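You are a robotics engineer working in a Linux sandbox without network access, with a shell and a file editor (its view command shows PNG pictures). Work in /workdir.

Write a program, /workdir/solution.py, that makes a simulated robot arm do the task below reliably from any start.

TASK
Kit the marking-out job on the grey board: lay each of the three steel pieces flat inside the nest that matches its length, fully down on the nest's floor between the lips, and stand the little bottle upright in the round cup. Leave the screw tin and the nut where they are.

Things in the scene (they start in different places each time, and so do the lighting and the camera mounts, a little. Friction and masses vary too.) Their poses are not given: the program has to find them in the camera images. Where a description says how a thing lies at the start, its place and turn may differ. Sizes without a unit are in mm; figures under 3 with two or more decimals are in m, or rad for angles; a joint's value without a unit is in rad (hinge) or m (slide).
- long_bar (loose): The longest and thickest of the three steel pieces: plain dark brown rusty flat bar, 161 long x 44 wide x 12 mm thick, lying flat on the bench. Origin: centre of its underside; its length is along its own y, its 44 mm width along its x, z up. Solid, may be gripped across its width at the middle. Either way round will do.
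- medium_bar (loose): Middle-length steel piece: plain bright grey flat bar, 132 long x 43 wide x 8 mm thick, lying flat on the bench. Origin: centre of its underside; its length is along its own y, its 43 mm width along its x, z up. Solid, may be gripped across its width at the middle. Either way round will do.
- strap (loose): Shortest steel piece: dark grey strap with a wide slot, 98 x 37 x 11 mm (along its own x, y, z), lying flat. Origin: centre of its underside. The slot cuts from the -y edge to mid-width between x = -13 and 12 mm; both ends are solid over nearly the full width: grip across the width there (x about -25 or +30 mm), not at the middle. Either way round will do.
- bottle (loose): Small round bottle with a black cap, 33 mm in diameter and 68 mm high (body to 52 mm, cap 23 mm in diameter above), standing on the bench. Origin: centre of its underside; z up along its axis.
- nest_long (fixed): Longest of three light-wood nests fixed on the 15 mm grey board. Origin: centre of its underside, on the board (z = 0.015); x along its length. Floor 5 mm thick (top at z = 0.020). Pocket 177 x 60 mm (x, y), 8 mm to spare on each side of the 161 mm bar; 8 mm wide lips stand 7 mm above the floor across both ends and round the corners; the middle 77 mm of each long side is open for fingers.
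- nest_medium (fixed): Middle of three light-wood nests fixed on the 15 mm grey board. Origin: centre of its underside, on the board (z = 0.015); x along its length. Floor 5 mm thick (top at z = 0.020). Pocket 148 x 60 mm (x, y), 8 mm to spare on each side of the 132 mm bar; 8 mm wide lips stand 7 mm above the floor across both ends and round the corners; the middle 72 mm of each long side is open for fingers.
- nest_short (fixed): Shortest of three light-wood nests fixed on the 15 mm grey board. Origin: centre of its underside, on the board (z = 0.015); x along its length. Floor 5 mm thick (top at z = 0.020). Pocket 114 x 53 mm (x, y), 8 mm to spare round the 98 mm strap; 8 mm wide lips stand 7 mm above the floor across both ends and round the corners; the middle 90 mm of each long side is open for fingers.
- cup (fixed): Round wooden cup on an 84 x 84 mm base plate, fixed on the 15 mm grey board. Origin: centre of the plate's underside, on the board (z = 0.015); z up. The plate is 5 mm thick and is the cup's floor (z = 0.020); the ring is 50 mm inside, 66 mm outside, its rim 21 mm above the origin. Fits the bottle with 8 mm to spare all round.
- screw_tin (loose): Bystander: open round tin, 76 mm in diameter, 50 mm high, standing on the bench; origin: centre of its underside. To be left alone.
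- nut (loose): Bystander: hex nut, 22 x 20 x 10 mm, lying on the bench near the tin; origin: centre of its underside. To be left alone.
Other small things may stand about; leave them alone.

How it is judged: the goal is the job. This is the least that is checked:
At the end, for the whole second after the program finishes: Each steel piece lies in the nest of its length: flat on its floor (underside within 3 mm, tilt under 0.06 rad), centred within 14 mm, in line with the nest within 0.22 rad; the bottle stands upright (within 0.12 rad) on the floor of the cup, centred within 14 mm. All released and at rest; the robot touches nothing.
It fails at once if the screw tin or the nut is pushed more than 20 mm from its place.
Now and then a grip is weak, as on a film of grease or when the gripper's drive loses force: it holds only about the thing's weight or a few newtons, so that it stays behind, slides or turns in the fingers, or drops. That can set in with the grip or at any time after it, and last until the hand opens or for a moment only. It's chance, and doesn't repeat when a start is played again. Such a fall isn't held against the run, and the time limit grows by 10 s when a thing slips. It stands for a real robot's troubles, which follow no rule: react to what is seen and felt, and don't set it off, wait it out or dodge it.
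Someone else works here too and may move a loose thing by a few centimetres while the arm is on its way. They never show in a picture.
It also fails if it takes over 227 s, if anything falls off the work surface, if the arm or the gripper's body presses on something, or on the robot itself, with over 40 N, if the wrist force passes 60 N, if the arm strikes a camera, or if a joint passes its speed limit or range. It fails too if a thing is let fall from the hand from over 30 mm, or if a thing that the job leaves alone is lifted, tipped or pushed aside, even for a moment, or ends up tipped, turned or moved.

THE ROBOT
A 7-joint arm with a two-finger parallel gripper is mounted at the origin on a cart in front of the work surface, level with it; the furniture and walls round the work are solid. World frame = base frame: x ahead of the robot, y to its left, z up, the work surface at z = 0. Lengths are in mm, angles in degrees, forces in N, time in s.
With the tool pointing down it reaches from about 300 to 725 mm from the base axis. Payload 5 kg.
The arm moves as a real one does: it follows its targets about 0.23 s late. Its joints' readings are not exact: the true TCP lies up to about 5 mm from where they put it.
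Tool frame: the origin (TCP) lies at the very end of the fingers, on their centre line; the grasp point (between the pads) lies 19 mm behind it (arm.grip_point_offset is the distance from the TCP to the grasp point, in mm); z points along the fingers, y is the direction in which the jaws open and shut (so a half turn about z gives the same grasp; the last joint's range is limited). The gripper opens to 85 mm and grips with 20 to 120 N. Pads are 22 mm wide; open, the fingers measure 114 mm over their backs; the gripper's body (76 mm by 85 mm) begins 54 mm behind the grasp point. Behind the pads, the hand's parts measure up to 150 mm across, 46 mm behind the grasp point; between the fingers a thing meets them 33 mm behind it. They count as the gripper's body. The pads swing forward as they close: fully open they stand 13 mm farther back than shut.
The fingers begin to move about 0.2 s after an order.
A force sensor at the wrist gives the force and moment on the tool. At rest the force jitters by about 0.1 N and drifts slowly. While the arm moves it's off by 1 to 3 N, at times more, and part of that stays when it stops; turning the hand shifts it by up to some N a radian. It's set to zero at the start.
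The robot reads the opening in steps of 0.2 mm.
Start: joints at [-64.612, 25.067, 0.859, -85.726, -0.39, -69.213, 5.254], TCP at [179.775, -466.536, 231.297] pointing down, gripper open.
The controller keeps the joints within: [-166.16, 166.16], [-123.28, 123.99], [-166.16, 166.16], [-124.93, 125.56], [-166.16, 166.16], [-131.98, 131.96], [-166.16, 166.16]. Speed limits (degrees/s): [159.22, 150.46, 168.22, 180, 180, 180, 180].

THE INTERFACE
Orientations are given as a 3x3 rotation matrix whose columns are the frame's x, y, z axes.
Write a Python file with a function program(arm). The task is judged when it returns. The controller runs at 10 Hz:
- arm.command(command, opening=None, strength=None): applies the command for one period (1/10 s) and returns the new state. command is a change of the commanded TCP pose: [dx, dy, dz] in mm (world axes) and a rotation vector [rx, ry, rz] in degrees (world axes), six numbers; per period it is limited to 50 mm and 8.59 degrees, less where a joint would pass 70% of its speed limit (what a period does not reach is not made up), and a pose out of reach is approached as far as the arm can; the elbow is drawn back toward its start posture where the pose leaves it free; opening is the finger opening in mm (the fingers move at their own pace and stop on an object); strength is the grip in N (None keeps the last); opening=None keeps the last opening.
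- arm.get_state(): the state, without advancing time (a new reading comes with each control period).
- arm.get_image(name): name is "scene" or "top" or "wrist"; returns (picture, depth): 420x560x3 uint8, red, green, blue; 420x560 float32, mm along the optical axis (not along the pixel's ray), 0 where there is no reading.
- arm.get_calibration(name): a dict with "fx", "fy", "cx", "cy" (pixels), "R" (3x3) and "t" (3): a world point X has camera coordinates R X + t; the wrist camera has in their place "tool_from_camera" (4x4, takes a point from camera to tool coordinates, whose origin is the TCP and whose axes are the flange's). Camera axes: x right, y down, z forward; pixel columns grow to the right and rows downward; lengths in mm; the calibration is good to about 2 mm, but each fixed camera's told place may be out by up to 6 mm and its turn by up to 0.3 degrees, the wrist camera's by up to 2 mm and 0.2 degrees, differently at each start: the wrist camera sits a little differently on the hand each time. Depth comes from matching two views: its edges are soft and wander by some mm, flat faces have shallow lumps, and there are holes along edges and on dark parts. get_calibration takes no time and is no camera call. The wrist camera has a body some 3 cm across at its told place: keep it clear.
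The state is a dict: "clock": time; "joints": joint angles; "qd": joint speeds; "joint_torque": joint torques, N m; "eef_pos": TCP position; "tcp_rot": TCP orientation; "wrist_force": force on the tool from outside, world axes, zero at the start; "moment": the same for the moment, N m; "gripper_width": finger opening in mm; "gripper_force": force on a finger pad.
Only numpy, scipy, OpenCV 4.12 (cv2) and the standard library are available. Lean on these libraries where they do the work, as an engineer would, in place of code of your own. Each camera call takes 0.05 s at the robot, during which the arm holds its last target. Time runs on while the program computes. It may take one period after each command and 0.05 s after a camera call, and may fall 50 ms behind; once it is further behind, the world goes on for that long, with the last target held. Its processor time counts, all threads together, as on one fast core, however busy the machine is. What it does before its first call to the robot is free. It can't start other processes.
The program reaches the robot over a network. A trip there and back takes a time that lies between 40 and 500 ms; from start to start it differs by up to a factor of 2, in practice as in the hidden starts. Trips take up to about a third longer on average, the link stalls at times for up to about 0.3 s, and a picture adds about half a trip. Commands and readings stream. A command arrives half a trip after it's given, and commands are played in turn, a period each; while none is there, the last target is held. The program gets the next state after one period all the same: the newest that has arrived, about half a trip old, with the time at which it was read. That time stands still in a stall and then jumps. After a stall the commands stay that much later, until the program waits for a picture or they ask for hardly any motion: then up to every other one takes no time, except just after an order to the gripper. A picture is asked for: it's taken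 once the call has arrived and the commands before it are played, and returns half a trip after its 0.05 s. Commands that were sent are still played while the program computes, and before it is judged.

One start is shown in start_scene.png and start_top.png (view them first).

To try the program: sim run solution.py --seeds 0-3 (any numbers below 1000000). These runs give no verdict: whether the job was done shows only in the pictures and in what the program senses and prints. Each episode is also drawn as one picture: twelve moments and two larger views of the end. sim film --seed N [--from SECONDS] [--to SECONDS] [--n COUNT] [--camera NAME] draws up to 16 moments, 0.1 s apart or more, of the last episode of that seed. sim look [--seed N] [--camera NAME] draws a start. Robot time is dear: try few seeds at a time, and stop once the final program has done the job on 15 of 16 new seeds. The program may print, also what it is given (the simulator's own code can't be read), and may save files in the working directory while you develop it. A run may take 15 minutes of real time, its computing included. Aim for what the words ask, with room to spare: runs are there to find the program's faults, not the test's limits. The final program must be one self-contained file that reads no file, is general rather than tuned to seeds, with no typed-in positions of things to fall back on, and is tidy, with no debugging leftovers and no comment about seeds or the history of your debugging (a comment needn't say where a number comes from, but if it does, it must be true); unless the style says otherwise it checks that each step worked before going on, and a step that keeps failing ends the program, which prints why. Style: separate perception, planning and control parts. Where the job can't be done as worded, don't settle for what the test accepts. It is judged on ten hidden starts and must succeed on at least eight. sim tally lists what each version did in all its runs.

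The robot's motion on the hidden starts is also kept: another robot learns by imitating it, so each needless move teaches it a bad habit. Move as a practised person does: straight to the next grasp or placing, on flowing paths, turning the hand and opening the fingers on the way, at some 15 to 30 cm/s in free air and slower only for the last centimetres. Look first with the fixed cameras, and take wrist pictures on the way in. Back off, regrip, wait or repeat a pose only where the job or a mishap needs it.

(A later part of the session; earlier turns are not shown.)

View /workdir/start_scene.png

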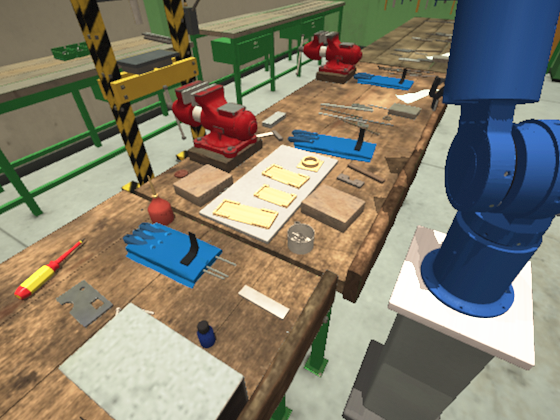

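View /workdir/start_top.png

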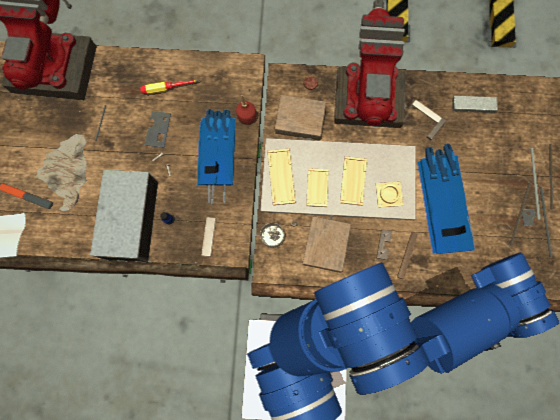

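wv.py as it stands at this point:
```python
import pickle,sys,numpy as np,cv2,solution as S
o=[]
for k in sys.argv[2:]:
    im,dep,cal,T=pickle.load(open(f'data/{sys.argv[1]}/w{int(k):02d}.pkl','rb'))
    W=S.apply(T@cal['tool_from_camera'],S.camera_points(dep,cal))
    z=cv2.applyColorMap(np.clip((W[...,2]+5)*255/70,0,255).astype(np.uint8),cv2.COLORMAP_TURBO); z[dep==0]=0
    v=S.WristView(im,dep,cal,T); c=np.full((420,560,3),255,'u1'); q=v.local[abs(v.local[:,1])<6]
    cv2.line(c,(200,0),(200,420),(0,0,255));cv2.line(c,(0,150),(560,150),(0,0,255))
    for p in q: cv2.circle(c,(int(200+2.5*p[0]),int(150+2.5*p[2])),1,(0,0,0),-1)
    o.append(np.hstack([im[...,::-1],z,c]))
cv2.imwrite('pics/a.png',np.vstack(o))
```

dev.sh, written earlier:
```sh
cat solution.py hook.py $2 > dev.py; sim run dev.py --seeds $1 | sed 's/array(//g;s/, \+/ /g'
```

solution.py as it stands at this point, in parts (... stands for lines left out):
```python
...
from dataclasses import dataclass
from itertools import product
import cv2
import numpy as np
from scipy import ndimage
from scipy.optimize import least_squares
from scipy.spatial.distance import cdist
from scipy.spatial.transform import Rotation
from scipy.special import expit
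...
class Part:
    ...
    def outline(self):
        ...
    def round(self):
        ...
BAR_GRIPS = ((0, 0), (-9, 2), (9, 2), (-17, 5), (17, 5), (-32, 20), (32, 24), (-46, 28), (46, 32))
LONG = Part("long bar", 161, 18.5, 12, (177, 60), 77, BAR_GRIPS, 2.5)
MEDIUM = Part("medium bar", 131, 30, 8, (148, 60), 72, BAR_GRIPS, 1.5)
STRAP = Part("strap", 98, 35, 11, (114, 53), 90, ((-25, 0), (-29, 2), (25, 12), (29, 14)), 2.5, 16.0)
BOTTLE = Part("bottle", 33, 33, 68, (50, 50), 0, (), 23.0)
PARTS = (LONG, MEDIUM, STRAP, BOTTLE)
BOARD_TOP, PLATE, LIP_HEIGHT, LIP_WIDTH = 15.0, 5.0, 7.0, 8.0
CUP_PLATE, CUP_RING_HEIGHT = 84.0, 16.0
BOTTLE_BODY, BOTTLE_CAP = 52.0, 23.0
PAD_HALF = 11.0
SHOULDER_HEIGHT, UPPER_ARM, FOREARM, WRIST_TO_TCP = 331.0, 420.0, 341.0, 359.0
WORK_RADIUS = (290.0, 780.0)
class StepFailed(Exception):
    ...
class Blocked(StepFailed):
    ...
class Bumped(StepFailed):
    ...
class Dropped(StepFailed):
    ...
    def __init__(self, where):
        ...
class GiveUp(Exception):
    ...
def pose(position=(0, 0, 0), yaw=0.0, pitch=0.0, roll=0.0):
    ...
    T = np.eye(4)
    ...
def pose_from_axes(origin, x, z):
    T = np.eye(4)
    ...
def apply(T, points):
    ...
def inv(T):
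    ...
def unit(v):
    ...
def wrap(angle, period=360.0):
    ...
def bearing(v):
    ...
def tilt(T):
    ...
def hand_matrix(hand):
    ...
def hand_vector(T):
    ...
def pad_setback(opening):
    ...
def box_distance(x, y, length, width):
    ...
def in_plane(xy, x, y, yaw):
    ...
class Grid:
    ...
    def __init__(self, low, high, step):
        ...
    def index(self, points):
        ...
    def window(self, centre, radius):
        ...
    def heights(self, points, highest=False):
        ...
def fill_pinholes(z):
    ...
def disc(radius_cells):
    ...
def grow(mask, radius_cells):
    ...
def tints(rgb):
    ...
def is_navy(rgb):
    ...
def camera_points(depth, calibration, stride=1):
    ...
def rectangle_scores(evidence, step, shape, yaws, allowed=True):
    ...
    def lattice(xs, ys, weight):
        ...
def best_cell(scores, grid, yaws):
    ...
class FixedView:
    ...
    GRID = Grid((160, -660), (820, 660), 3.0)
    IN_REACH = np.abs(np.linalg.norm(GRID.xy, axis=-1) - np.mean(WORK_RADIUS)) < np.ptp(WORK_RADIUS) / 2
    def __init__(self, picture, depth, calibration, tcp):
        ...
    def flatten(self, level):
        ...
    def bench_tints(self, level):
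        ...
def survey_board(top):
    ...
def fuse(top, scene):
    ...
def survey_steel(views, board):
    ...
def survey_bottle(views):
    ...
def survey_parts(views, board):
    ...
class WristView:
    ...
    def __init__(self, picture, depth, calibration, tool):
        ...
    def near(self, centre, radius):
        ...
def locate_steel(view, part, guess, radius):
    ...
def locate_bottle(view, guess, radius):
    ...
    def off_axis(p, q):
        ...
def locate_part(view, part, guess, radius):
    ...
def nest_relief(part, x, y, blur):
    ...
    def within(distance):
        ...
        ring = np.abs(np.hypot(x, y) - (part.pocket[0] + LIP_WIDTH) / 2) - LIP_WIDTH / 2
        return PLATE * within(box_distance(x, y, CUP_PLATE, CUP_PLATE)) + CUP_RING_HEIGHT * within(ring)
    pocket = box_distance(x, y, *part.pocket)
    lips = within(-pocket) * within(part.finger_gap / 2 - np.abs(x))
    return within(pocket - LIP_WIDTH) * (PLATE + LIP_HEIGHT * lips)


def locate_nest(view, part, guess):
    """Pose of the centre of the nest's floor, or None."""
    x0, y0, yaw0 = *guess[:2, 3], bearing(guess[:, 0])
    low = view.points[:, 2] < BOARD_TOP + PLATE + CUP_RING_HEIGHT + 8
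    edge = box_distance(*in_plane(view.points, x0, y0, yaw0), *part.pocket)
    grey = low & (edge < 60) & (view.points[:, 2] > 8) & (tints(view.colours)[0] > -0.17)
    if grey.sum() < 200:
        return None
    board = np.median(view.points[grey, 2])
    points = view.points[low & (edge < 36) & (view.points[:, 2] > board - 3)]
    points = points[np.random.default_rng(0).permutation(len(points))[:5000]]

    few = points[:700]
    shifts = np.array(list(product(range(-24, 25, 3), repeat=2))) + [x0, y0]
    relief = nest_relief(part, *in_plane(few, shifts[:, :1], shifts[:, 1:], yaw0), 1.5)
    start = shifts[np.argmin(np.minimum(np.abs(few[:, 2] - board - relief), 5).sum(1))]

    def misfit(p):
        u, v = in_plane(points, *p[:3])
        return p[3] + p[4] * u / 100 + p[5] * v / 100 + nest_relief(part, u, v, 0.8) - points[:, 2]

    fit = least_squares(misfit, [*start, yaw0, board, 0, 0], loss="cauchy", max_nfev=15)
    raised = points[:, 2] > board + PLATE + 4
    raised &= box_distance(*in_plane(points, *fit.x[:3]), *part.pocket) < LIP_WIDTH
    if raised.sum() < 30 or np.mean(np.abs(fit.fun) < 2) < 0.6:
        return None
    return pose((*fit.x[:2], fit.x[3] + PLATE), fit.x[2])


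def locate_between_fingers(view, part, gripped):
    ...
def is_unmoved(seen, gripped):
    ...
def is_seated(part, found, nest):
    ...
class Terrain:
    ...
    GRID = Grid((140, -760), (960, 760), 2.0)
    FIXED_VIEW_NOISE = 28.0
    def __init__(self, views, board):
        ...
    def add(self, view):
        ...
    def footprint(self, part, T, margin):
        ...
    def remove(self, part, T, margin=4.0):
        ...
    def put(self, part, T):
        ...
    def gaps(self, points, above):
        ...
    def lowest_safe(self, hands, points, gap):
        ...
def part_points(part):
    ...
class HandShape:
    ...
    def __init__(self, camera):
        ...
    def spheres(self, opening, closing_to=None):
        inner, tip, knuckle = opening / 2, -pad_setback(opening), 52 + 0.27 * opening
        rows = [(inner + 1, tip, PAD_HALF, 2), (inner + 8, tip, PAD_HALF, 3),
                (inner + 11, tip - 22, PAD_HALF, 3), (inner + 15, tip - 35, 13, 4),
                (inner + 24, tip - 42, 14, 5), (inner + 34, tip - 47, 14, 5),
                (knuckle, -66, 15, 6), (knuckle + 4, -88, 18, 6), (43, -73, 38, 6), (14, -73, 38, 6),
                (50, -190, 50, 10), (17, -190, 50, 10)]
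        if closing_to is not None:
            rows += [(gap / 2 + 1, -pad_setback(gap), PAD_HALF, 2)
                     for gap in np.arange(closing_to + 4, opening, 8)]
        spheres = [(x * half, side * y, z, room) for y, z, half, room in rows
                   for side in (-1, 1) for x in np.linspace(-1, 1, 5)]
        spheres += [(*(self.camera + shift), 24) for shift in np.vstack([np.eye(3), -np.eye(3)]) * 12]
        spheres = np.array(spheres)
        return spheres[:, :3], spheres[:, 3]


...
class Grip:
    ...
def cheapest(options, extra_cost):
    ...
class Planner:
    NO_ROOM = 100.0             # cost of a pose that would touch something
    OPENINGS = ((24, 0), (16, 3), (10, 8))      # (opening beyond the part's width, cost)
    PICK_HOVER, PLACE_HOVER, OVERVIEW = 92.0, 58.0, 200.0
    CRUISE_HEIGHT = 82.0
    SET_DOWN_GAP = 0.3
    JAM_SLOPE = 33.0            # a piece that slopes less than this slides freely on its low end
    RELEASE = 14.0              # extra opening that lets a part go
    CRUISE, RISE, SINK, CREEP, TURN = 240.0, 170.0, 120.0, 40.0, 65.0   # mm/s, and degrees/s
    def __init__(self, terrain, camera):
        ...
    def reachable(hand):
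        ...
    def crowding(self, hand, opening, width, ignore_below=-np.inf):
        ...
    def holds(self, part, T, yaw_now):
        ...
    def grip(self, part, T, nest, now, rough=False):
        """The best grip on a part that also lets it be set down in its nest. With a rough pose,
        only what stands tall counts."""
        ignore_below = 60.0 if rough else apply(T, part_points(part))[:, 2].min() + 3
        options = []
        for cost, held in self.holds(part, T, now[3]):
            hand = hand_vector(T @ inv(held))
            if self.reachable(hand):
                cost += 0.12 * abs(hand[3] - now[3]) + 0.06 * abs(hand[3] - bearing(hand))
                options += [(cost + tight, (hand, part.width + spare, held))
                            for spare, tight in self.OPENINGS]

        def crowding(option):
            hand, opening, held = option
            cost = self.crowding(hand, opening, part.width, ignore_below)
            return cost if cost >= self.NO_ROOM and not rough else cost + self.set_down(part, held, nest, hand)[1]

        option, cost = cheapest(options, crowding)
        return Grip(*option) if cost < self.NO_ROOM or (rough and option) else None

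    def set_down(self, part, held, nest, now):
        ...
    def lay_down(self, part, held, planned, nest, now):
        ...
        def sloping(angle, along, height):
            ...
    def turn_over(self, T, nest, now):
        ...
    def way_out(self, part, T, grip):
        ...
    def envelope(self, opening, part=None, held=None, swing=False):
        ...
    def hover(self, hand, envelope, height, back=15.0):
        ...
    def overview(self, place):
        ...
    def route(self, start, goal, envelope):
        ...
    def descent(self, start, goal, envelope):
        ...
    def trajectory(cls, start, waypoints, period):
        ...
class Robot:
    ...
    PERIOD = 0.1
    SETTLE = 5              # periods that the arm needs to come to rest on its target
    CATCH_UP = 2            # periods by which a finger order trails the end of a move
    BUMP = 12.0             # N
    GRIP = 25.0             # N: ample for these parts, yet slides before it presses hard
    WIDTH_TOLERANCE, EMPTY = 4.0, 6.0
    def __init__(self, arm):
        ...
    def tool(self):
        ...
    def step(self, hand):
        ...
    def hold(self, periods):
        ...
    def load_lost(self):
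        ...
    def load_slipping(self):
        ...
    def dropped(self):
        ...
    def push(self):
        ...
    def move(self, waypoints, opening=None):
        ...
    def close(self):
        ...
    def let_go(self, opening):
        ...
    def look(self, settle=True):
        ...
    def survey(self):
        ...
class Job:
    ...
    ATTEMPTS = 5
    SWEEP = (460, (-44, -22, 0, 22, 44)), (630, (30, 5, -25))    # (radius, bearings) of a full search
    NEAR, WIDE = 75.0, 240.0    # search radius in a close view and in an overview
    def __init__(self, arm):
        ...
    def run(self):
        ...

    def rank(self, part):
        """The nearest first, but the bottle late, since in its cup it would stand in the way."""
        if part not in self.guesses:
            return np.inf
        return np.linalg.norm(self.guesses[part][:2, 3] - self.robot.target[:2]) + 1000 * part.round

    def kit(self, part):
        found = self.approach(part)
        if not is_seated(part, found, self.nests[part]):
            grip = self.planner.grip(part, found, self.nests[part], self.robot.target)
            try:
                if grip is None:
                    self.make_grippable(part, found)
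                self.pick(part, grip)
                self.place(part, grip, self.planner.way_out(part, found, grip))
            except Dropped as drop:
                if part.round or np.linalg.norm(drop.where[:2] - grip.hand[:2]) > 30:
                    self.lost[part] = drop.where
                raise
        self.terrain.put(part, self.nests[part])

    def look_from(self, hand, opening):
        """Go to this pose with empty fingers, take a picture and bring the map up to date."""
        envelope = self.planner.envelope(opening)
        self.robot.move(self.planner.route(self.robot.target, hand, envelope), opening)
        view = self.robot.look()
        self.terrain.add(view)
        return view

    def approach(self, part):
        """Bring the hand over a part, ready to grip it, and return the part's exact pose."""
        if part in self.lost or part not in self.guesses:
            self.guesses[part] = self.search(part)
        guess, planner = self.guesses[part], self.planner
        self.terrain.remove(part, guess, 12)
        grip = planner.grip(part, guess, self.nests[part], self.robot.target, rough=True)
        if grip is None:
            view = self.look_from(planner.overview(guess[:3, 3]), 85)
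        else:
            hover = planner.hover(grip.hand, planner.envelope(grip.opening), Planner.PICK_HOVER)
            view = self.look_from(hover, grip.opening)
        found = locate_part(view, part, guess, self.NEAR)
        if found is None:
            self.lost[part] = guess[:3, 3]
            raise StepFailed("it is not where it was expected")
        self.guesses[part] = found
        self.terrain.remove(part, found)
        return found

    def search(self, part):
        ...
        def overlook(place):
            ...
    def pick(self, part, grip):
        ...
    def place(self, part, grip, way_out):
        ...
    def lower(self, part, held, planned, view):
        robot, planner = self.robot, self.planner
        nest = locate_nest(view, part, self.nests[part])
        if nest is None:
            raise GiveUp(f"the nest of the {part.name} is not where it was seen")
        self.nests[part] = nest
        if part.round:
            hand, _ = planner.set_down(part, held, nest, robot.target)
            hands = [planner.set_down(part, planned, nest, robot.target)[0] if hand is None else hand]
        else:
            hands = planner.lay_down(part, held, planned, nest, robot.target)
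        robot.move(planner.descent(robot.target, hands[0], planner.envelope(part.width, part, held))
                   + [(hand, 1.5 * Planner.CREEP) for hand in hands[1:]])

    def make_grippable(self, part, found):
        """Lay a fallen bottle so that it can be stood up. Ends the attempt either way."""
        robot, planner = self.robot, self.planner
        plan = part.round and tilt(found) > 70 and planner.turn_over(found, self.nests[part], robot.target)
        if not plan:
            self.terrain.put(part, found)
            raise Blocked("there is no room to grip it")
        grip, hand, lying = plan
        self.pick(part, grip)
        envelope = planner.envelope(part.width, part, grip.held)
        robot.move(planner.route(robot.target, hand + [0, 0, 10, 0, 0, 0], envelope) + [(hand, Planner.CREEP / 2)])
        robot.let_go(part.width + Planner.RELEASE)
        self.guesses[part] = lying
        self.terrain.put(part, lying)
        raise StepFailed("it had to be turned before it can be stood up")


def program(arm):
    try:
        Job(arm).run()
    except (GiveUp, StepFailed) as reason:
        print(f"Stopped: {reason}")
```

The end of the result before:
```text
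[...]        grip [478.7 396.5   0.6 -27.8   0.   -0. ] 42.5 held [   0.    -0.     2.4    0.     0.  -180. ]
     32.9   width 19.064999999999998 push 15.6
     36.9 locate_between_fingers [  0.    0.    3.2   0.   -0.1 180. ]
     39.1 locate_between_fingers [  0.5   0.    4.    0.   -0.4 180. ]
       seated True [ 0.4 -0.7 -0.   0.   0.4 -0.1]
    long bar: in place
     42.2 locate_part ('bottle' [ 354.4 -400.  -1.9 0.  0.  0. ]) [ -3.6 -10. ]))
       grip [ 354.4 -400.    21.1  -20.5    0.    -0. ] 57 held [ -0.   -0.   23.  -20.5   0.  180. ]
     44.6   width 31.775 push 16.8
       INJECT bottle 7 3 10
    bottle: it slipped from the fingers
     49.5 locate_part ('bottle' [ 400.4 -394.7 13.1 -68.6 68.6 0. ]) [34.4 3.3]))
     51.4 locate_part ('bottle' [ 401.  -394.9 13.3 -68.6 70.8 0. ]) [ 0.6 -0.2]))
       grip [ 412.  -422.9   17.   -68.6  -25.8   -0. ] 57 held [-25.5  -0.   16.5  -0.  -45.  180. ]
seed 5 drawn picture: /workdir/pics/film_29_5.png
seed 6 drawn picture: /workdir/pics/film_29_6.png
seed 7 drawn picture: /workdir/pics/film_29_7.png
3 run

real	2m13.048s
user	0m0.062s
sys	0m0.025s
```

```bash
cd /workdir; ls -t data/r20753 | head -3; sim film --seed 7 --from 52.4 --to 53.5 --n 6 --camera wrist;  python3 wv.py r20753 $(ls -t data/r20753 | grep w | head -2 | tr -dc '0-9\n')
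```

View /workdir/pics/a.png

View /workdir/pics/film_29_7.png

```text
log.pkl
w13.pkl
w12.pkl
picture: /workdir/pics/part_0_7.png
```

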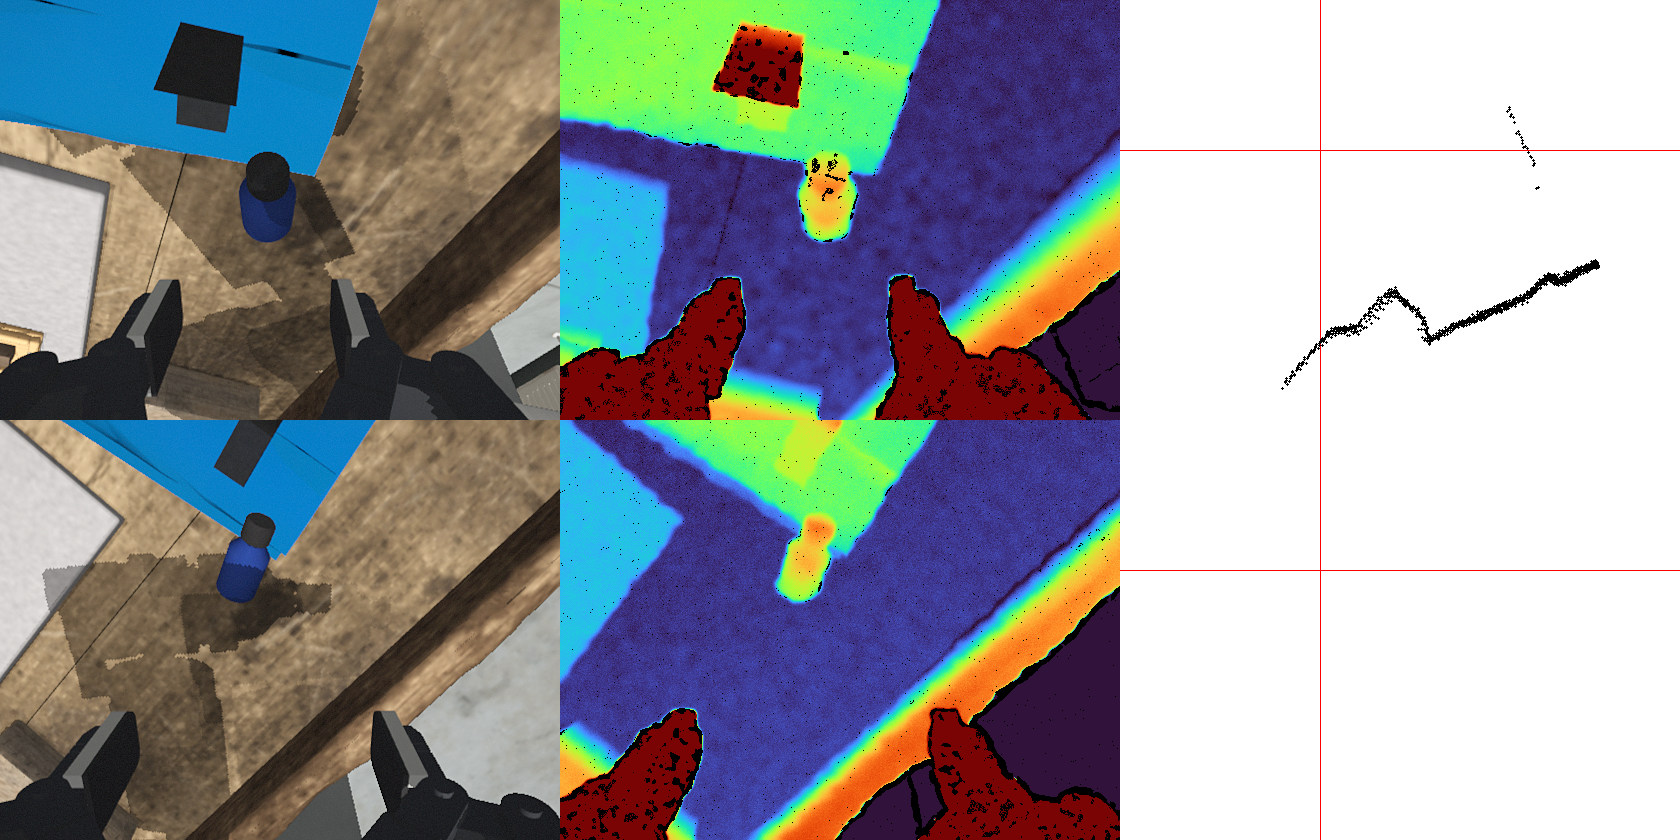

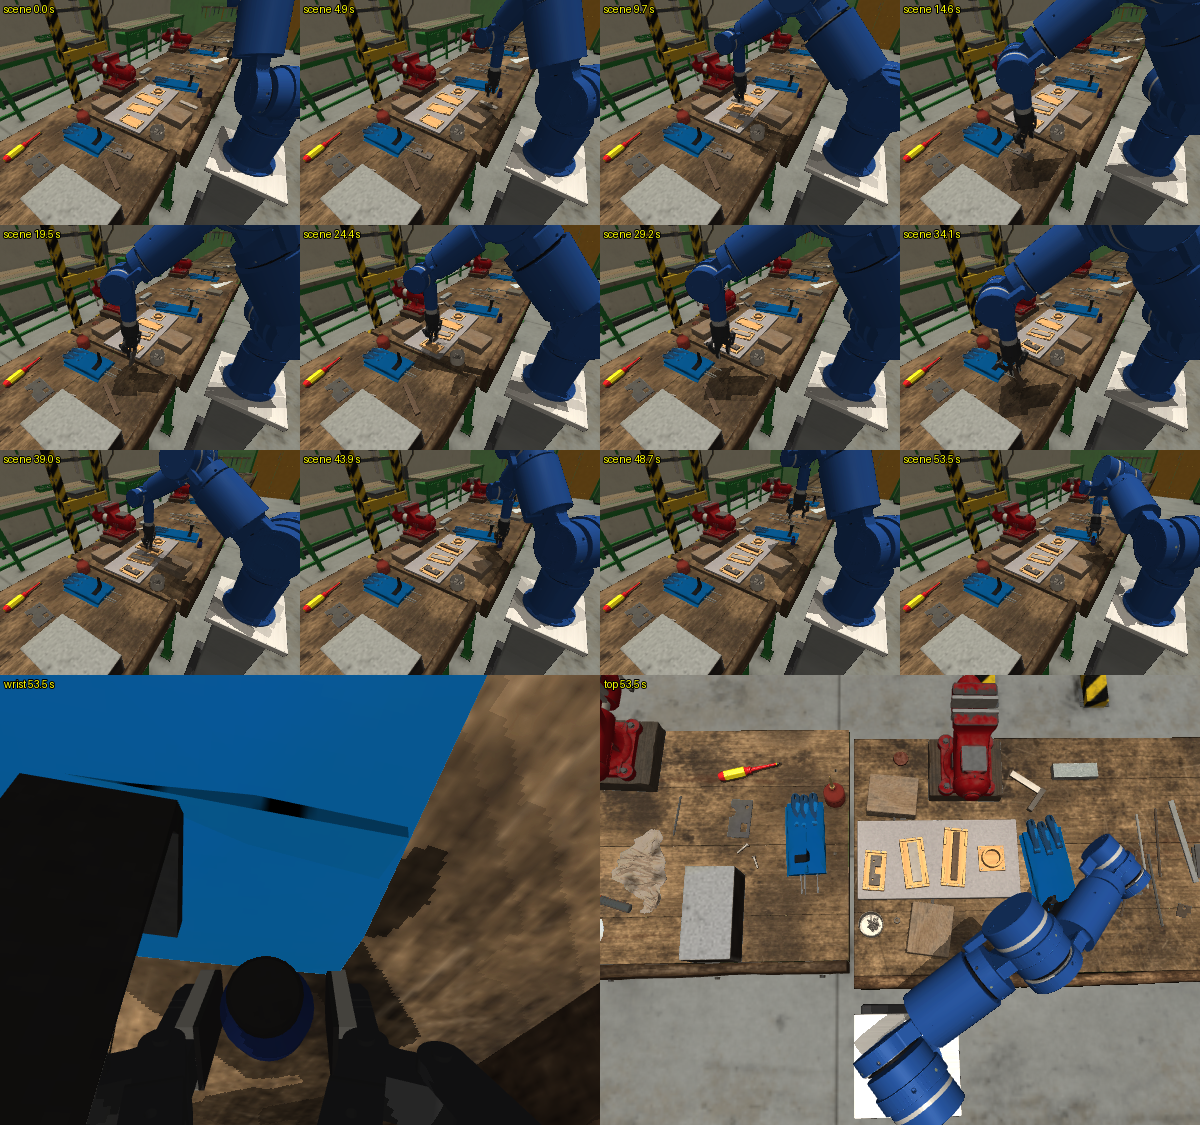

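```bash
cd /workdir; python3 - <<'E'
exec(open('ed.py').read())
between("        rows = [(inner + 1, tip","        if closing_to",'''        # (y, z, half width in x, room) of each row of points, from the fingertips to the wrist
        rows = [(inner + 1, tip - up, PAD_HALF, 2) for up in (0, 8, 16)]
        rows += [(inner + 8 + up / 7, tip - up, PAD_HALF, 3) for up in (0, 5, 10, 16, 22, 28)]
        rows += [(inner + 15, tip - 35, 13, 4), (inner + 24, tip - 42, 14, 5), (inner + 34, tip - 47, 14, 5),
                 (knuckle, -66, 15, 6), (knuckle + 4, -88, 18, 6)]
        rows += [(y, -z, 38, 6) for y in (14, 43) for z in (73, 100, 130, 160)]
        rows += [(y, -190, 50, 10) for y in (17, 50)]
''')
between("    def kit(","    def look_from",'''    def kit(self, part):
        found = self.approach(part)
        if not is_seated(part, found, self.nests[part]):
            try:
                grip = self.planner.grip(part, found, self.nests[part], self.robot.target)
                if grip is None and part.round and self.turn_bottle(found):
                    found = self.approach(part)
                    grip = self.planner.grip(part, found, self.nests[part], self.robot.target)
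                if grip is None:
                    self.terrain.put(part, found)
                    raise Blocked("there is no room to grip it")
                self.pick(part, grip)
                self.place(part, grip, self.planner.way_out(part, found, grip))
            except Dropped as drop:
                if part.round or np.linalg.norm(drop.where[:2] - grip.hand[:2]) > 30:
                    self.lost[part] = drop.where
                raise
        self.terrain.put(part, self.nests[part])

''')
between("    def make_grippable","def program",'''    def turn_bottle(self, found):
        """Lay a fallen bottle so that it can be stood up; returns whether that could be done."""
        robot, planner = self.robot, self.planner
        plan = planner.turn_over(found, self.nests[BOTTLE], robot.target) if tilt(found) > 70 else None
        if plan is None:
            return False
        grip, hand, lying = plan
        self.pick(BOTTLE, grip)
        envelope = planner.envelope(BOTTLE.width, BOTTLE, grip.held)
        robot.move(planner.route(robot.target, hand + [0, 0, 10, 0, 0, 0], envelope) + [(hand, Planner.CREEP)])
        robot.let_go(BOTTLE.width + Planner.RELEASE)
        self.guesses[BOTTLE] = lying
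        return True


''')
rep('''        self.terrain.remove(part, guess, 12)
        grip = planner.grip(part, guess, self.nests[part], self.robot.target, rough=True)
        if grip is None:
            view = self.look_from(planner.overview(guess[:3, 3]), 85)
        else:
            hover = planner.hover(grip.hand, planner.envelope(grip.opening), Planner.PICK_HOVER)
            view = self.look_from(hover, grip.opening)
''','''        grip = planner.grip(part, guess, self.nests[part], self.robot.target, rough=True)
        if grip is None:
            view = self.look_from(planner.overview(guess[:3, 3]), 85, part)
        else:
            hover = planner.hover(grip.hand, planner.envelope(grip.opening), Planner.PICK_HOVER)
            view = self.look_from(hover, grip.opening, part)
''')
rep('''    def look_from(self, hand, opening):
        """Go to this pose with empty fingers, take a picture and bring the map up to date."""''','''    def look_from(self, hand, opening, part=None):
        """Go to this pose with empty fingers, take a picture and bring the map up to date,
        forgetting where the given part was thought to be."""''')
rep('''        view = self.robot.look()
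        self.terrain.add(view)
''','''        view = self.robot.look()
        if part is not None:
            self.terrain.remove(part, self.guesses[part], 12)
        self.terrain.add(view)
''')
rep("ignore_below = 60.0 if rough else","ignore_below = T[2, 3] + BOTTLE.height + 10 if rough else")
rep("        self.guesses[BOTTLE] = lying\n","        self.guesses[BOTTLE] = lying\n        self.terrain.put(BOTTLE, lying)\n")
save()
E
time bash dev.sh 100-105 | grep -v -e "locate_nest"
```

```text
seed 100: stopped at 63.32 s: the force at the wrist passed 60 N (63.32 s 2.11 s of it while the program computed)
  peaks (forces smoothed over 0.04 s; joint_speed as a share of its limit): {'wrist_N': 60.12 'joint_speed': 0.29}
  printed:
    data/r48632
      3.8 locate_part ('medium bar' [ 391.9 -354.6 -2.2 7.  0.  0. ]) [-2.1 5.4]))
       grip [ 391.9 -354.6   -1.5    7.     0.    -0. ] 54 held [   0.    -0.     0.7    0.     0.  -180. ]
      6.3   width 29.11 push 2.4
    medium bar: it slipped from the fingers
      9.1 locate_part ('medium bar' [ 387.6 -342.1 -1.7 6.4 0.  0. ]) [-4.3 12.5]))
       grip [ 387.6 -342.1   -1.1    6.4    0.    -0. ] 54 held [   0.    -0.     0.7    0.     0.  -180. ]
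     11.3   width 29.11 push 9.2
    medium bar: it slipped from the fingers
     14.1 locate_part ('medium bar' [ 385.1 -339.1 -1.7 6.3 0.  0. ]) [-2.5 3. ]))
       grip [ 385.1 -339.1   -1.1    6.3    0.    -0. ] 54 held [   0.    -0.     0.7    0.     0.  -180. ]
     16.4   width 29.11 push 14.3
     19.6 locate_between_fingers [  0.5   0.    2.    0.   -0.3 180. ]
     21.8 locate_between_fingers [  1.1   0.    2.5   0.   -0.5 180. ]
       seated True [ 0.9  0.1  0.5  0.1  0.4 -0. ]
    medium bar: in place
     24.5 locate_part ('long bar' None None)
    long bar: it is not where it was expected
     26.3 locate_part ('long bar' None None)
     30.6 locate_part ('long bar' [440.9 409.4 -2.7 4.3 0.  0. ]) [-28.1 -1.6]))
     32.7 locate_part ('long bar' [438.  413.1 -2.5 4.6 0.  0. ]) [-2.9 3.7]))
       grip [438.  413.1  -0.1   4.6   0.   -0. ] 42.5 held [   0.    -0.     2.4    0.     0.  -180. ]
     34.7   width 19.27 push 12.8
     39.4 locate_between_fingers [ -0.    0.    3.1   0.   -0.2 180. ]
     41.7 locate_between_fingers [ -0.    0.    3.6   0.   -0.3 180. ]
       seated True [0.4 0.7 0.1 0.1 0.2 0. ]
    long bar: in place
     46.0 locate_part ('strap' [440.2 291.4 -1.6 -22.9 0.  0. ]) [1.2 6.4]))
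       grip [417.2 301.1  -0.4 -22.9   0.   -0. ] 59 held [  25.    -0.     1.2    0.     0.  -180. ]
     48.1   width 33.825 push 19.0
     51.0 locate_between_fingers [ 24.7   0.    3.    0.   -0.5 180. ]
     53.3 locate_between_fingers [ 25.2   0.    3.8   0.   -0.3 180. ]
       seated True [ 1.1 -1.   0.1  0.   0.2 -0.1]
    strap: in place
     56.8 locate_part ('bottle' [ 344.5 -271.3 -2.6 0.  0.  0. ]) [-4.5 7.7]))
       grip [ 344.5 -271.3   20.4   -4.5   -0.    -0. ] 57 held [   0.    -0.    23.    -4.5    0.  -180. ]
     59.0   width 31.775 push 16.8
     62.0 locate_between_fingers [ -1.2   0.   15.1   0.    0.6 180. ]
seed 101: ran (46.98 s 1.18 s of it while the program computed)
  peaks (forces smoothed over 0.04 s; joint_speed as a share of its limit): {'wrist_N': 17.23 'joint_speed': 0.27}
  printed:
    data/r46556
      4.0 locate_part ('long bar' [ 374.5 -366.9 -2.4 -18.3 0.  0. ]) [-10.5 -0.9]))
       grip [ 374.5 -366.9   -0.   -18.3    0.    -0. ] 42.5 held [   0.    -0.     2.4    0.     0.  -180. ]
      6.2   width 19.064999999999998 push 2.9
       way out [ 8.7 -5.   3. ]
      9.4 locate_between_fingers [  0.6   0.    2.7   0.   -0.3 180. ]
     11.7 locate_between_fingers [  1.2   0.    2.4   0.   -0.3 180. ]
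       seated True [ 0.3 -0.3  1.  -0.   0.3 -0. ]
    long bar: in place
     14.4 locate_part ('medium bar' [ 398.1 -307.4 -1.2 -13.  0.  0. ]) [-4.9 -4.4]))
       grip [ 398.1 -307.4   -0.5  -13.     0.    -0. ] 54 held [   0.    -0.     0.7    0.     0.  -180. ]
     16.6   width 28.905 push 16.3
     19.3 locate_between_fingers [ -0.3   0.    2.6   0.   -0.4 180. ]
     21.6 locate_between_fingers [  0.2   0.    2.7   0.   -0.6 180. ]
       seated True [0.8 0.4 0.6 0.  0.5 0. ]
    medium bar: in place
     25.1 locate_part ('strap' [438.8 225.4 -3.4 13.5 0.  0. ]) [-0.2 -2.6]))
       grip [414.5 219.5  -2.2  13.5   0.   -0. ] 59 held [  25.    -0.     1.2    0.     0.  -180. ]
     27.4   width 34.03 push 16.2
     30.8 locate_between_fingers [ 24.9   0.    0.9   0.   -0.5 180. ]
     33.3 locate_between_fingers [ 25.5   0.    1.2   0.   -0.3 180. ]
       seated True [ 0.5 -0.3  0.7  0.   0.3  0. ]
    strap: in place
     36.9 locate_part ('bottle' [426.  311.9 -2.2 0.  0.  0. ]) [ 8.  -0.1]))
       grip [426.  311.9  20.8   3.7  -0.   -0. ] 57 held [ -0.   -0.   23.    3.7   0.  180. ]
     39.1   width 31.57 push 15.7
     42.1 locate_between_fingers [ -2.5   0.   21.3   0.    1.9 180. ]
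     44.5 locate_between_fingers [ -2.5   0.   24.4   0.    0.3 180. ]
       seated True [ 1.4 -1.9 -0.5 93.7 -0.5 -0. ]
    bottle: in place
seed 102: ran (49.74 s 1.35 s of it while the program computed)
  peaks (forces smoothed over 0.04 s; joint_speed as a share of its limit): {'wrist_N': 57.59 'joint_speed': 0.22}; upsets: ['long_bar was moved 26 mm at 3.1 s']
  printed:
    data/r70693
      4.1 locate_part ('medium bar' [ 367.6 -335.3 -4.1 5.5 0.  0. ]) [-8.4 -8.3]))
       grip [ 376.6 -334.4   -3.5    5.5    0.    -0. ] 54 held [  -9.    -0.     0.7    0.     0.  -180. ]
      6.6   width 29.11 push 1.4
      9.7 locate_between_fingers [-10.5   0.    2.5   0.   -0.3 180. ]
     12.0 locate_between_fingers [-10.    0.    2.5   0.   -0.6 180. ]
       seated True [1.  0.5 0.7 0.  0.5 0.1]
    medium bar: in place
     14.9 locate_part ('long bar' [ 346.  -189.6 -4.2 2.1 0.  0. ]) [-36.  2.4]))
       grip [ 346.  -189.6   -1.8    2.1    0.    -0. ] 34.5 held [   0.    -0.     2.4    0.     0.  -180. ]
     17.2   width 19.68 push 59.8
       way out [ 8.7 -5.   3. ]
     20.7 locate_between_fingers [  2.3   0.    2.9   0.   -0.4 180. ]
     23.1 locate_between_fingers [  3.    0.    2.7   0.   -0.3 180. ]
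       seated True [ 0.4 -0.3  0.5 -0.   0.2  0. ]
    long bar: in place
     26.8 locate_part ('strap' [475.4 376.5 -5.4 11.3 0.  0. ]) [-5.6 -7.5]))
       grip [450.9 371.6  -4.2  11.3   0.   -0. ] 59 held [  25.    -0.     1.2    0.     0.  -180. ]
     29.2   width 35.26 push 48.2
     32.7 locate_between_fingers [ 24.6   0.    2.3   0.   -0.7 180. ]
     35.3 locate_between_fingers [ 25.3   0.    2.4   0.   -0.3 180. ]
       seated True [ 0.7 -0.3  0.3  0.   0.2  0. ]
    strap: in place
     38.2 locate_part ('bottle' [521.8 297.7 -5.8 0.  0.  0. ]) [ 4.8 -2.3]))
       grip [521.8 297.7  17.2  12.    0.   -0. ] 57 held [ -0.  -0.  23.  12.   0. 180.]
     40.5   width 31.98 push 12.2
     44.8 locate_between_fingers [ -1.5   0.   20.4   0.    0.7 180. ]
     47.2 locate_between_fingers [ -0.9   0.   23.    0.    0.1 180. ]
       seated True [ 0.8 -1.3  0.9 87.  -0.2 -0. ]
    bottle: in place
seed 103: ran (48.87 s 1.11 s of it while the program computed)
  peaks (forces smoothed over 0.04 s; joint_speed as a share of its limit): {'wrist_N': 21.98 'joint_speed': 0.24}; upsets: ['long_bar was moved 18 mm at 2.7 s']
  printed:
    data/r32042
      4.3 locate_part ('long bar' [ 367.9 -261.5 -0.4 -35.9 0.  0. ]) [ -5.1 -33.5]))
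       grip [ 375.2 -266.8    1.9  -35.9    0.    -0. ] 42.5 held [  -9.    -0.     2.4    0.     0.  -180. ]
      6.4   width 19.064999999999998 push 2.0
      9.8 locate_between_fingers [-10.1   0.    4.2   0.   -0.3 180. ]
     12.1 locate_between_fingers [-10.1   0.    5.3   0.   -0.4 180. ]
       seated True [ 0.  -0.5 -0.2 -0.   0.3 -0. ]
    long bar: in place
     15.2 locate_part ('strap' [451.3 282.2 -0.5 -22.5 0.  0. ]) [  0.3 -14.8]))
       grip [428.2 291.7   0.7 -22.5   0.   -0. ] 59 held [  25.    -0.     1.2    0.     0.  -180. ]
     17.3   width 33.825 push 16.3
     20.9 locate_between_fingers [ 24.5   0.    3.3   0.   -1.  180. ]
     23.3 locate_between_fingers [ 24.6   0.    4.5   0.   -0.4 180. ]
       seated True [ 0.  -0.9 -0.7 -0.   0.3 -0.1]
    strap: in place
     27.1 locate_part ('medium bar' [464.5 402.5 -0.7 6.3 0.  0. ]) [ -1.5 -14.5]))
       grip [464.5 402.5   0.    6.3   0.   -0. ] 54 held [   0.    -0.     0.7    0.     0.  -180. ]
     29.5   width 28.905 push 10.4
     33.5 locate_between_fingers [ -1.    0.    2.4   0.   -0.3 180. ]
     35.9 locate_between_fingers [ -1.1   0.    3.6   0.   -0.6 180. ]
       seated True [ 0.2 -0.1 -0.2  0.   0.5  0. ]
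    medium bar: in place
     39.1 locate_part ('bottle' [ 312.3 -294.9 -0.1 0.  0.  0. ]) [ 2.3 -3.9]))
       grip [ 312.3 -294.9   22.9    3.3   -0.    -0. ] 57 held [  0.   -0.   23.    3.3   0.  180. ]
     41.2   width 31.775 push 17.2
     44.1 locate_between_fingers [ -2.    0.   21.5   0.    1.1 180. ]
     46.4 locate_between_fingers [ -1.2   0.   22.9   0.    1.8 180. ]
       seated True [-1.4 -0.3  0.2  3.3 -1.8  0. ]
    bottle: in place
seed 104: ran (83.2 s 7.13 s of it while the program computed)
  peaks (forces smoothed over 0.04 s; joint_speed as a share of its limit): {'wrist_N': 42.9 'joint_speed': 0.37}
  printed:
    data/r6844
      5.0 locate_part ('medium bar' [ 395.1 -347.6 -0.6 -16.5 0.  0. ]) [ 4.1 -5.6]))
       grip [ 364.5 -338.5    1.6  -16.5    8.    -0. ] 54 held [  31.4   -0.     6.6    0.    -8.  -180. ]
      7.4   width 28.7 push 2.6
     10.2 locate_between_fingers [ 30.6   0.    8.7   0.   -9.5 180. ]
     12.5 locate_between_fingers [ 32.3   0.    8.9   0.   -8.2 180. ]
       seated True [ 1.9 -0.4  0.2  0.   0.1 -0. ]
    medium bar: in place
     16.8 locate_part ('strap' [492.3 322.3 -1.1 0.1 0.  0. ]) [ 8.3 -1.7]))
       grip [467.3 322.2   0.1   0.1   0.   -0. ] 59 held [  25.    -0.     1.2    0.     0.  -180. ]
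     19.0   width 33.825 push 19.8
       way out [15. 26.  3.]
     23.7 locate_between_fingers [ 25.2   0.    3.    0.   -0.8 180. ]
     26.2 locate_between_fingers [ 25.9   0.    4.3   0.   -0.3 180. ]
       seated True [ 0.7 -0.6 -0.7 -0.   0.2  0. ]
    strap: in place
     32.5 locate_part ('long bar' [459.4 452.1 -1.2 -6.5 0.  0. ]) [11.4 -0.9]))
    long bar: there is no room to grip it
     39.9 locate_part ('bottle' [ 420.  -282.2 -1.2 0.  0.  0. ]) [  8.  -12.2]))
       grip [ 420.  -282.2   21.8   -6.    -0.    -0. ] 57 held [  0.  -0.  23.  -6.   0. 180.]
     42.0   width 31.365 push 13.3
     45.6 locate_between_fingers [ -1.4   0.   22.7   0.    1.6 180. ]
     47.9 locate_between_fingers [ -1.2   0.   15.7   0.    1.9 180. ]
       seated False [-1.1 -0.3  8.  -6.  -1.9  0. ]
    bottle: it could not be seen to lie right in its nest
     49.8 locate_part ('bottle' [707.7 68.5 21.5 129.1 14.4 0. ]) [ 3.  -4.7]))
       seated False [  3.   -4.7   3.4 129.4  14.4   0. ]
       grip [703.5  73.7  47.6 -50.9  14.4  -0. ] 57 held [ -0.  -0.  27. 180.   0. 180.]
     52.4   width 31.57 push 14.6
     54.2 locate_between_fingers None
     56.5 locate_between_fingers [ -5.4   0.   17.    0.   -0.  180. ]
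       seated False [ -3.7   3.4  10.8 -45.   -0.   -0. ]
    bottle: it could not be seen to lie right in its nest
     58.4 locate_part ('bottle' [706.5 68.3 21.8 106.5 19.1 0. ]) [ 2.  -4.5]))
       seated False [  2.   -4.4   3.1 107.   19.1   0. ]
       grip [703.4  79.   46.9 -73.5   4.1  -0. ] 57 held [  9.3  -0.   25.8 180.  -15.  180. ]
     60.7   width 31.365 push 13.0
     62.7 locate_between_fingers [  0.8   0.   28.2   0.   -1.6 180. ]
     65.1 locate_between_fingers [  0.7   0.   16.2   0.    3.4 180. ]
       seated False [ -0.1  -0.5  12.6 -75.   -5.1  -0. ]
    bottle: it could not be seen to lie right in its nest
     67.0 locate_part ('bottle' [709.1 63.5 21.5 110.8 18.3 -0. ]) [ 4.4 -8.6]))
       seated False [  4.4  -8.6   2.9 111.1  18.3   0. ]
       grip [705.3  73.6  46.7 -69.2   3.3  -0. ] 57 held [  9.3  -0.   25.8 180.  -15.  180. ]
     69.2   width 31.365 push 5.5
     71.2 locate_between_fingers [ -1.5   0.   28.    0.   -1.2 180. ]
     73.6 locate_between_fingers [ -1.5   0.   19.    0.    1.5 180. ]
       seated False [ -0.1  -0.4   9.4 -75.   -2.8  -0. ]
    bottle: it could not be seen to lie right in its nest
     75.5 locate_part ('bottle' [710.3 62.6 21.4 117.7 19.8 0. ]) [ 5.5 -9.2]))
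       seated False [  5.5  -9.2   2.8 117.9  19.8   0. ]
       grip [705.   72.7  46.3 -62.3   4.8  -0. ] 57 held [  9.3  -0.   25.8 180.  -15.  180. ]
     77.5   width 31.57 push 8.8
     79.5 locate_between_fingers [ -1.    0.   27.2   0.   -1.  180. ]
     81.8 locate_between_fingers [  4.1   0.    3.2   0.   32.3 180. ]
       seated False [  1.1  -4.3  24.5 -75.  -33.3  -0. ]
    bottle: it could not be seen to lie right in its nest
    Stopped: the bottle failed 5 times: it could not be seen to lie right in its nest
seed 105: ran (49.92 s 1.21 s of it while the program computed)
  peaks (forces smoothed over 0.04 s; joint_speed as a share of its limit): {'wrist_N': 7.98 'joint_speed': 0.28}; upsets: ['long_bar was moved 29 mm at 14.3 s']
  printed:
    data/r79343
      4.6 locate_part ('medium bar' [ 370.9 -377.9 -1.8 -20.1 0.  0. ]) [ -5.1 -14.9]))
       grip [ 370.9 -377.9   -1.1  -20.1    0.    -0. ] 54 held [   0.    -0.     0.7    0.     0.  -180. ]
      6.8   width 28.905 push 4.0
     10.7 locate_between_fingers [ -2.4   0.    2.5   0.   -0.4 180. ]
     13.1 locate_between_fingers [ -1.2   0.    2.7   0.   -0.4 180. ]
       seated True [ 0.5 -0.6  0.2  0.   0.4 -0. ]
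    medium bar: in place
     15.9 locate_part ('long bar' [473.5 286.3 -2.2 -3.  0.  0. ]) [16.5 7.3]))
       grip [473.5 286.3   0.2  -3.    0.   -0. ] 42.5 held [   0.    -0.     2.4    0.     0.  -180. ]
     18.0   width 19.064999999999998 push 3.8
     22.4 locate_between_fingers [ -1.2   0.    3.4   0.   -0.2 180. ]
     24.7 locate_between_fingers [ -0.7   0.    4.3   0.   -0.4 180. ]
       seated True [ 0.2 -0.9  0.2 -0.   0.3 -0. ]
    long bar: in place
     27.7 locate_part ('strap' [ 370.8 -205.5 -1.6 7.8 0.  0. ]) [ -5.2 -13.5]))
       grip [ 346.  -208.9   -0.4    7.8    0.    -0. ] 59 held [  25.    -0.     1.2    0.     0.  -180. ]
     29.9   width 34.03 push 11.7
     32.8 locate_between_fingers [ 26.5   0.    2.5   0.   -0.9 180. ]
     35.2 locate_between_fingers [ 27.2   0.    2.1   0.   -0.3 180. ]
       seated True [ 0.7 -0.3  0.7 -0.   0.2  0. ]
    strap: in place
     39.3 locate_part ('bottle' [409.7 354.7 -3.  0.  0.  0. ]) [ 3.7 -8.3]))
       grip [409.7 354.7  20.    5.1  -0.   -0. ] 57 held [ -0.   -0.   23.    5.1   0.  180. ]
     41.5   width 31.775 push 7.0
     45.1 locate_between_fingers [ -1.1   0.   19.9   0.    1.6 180. ]
     47.4 locate_between_fingers [ -0.9   0.   25.5   0.    0.6 180. ]
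       seated True [ 0.1 -0.7 -1.8 95.2 -0.7  0. ]
    bottle: in place
seed 100 drawn picture: /workdir/pics/film_35_100.png
seed 101 drawn picture: /workdir/pics/film_35_101.png
seed 102 drawn picture: /workdir/pics/film_35_102.png
seed 103 drawn picture: /workdir/pics/film_35_103.png
seed 104 drawn picture: /workdir/pics/film_35_104.png
seed 105 drawn picture: /workdir/pics/film_35_105.png
6 run

real	3m58.538s
user	0m0.049s
sys	0m0.044s
```

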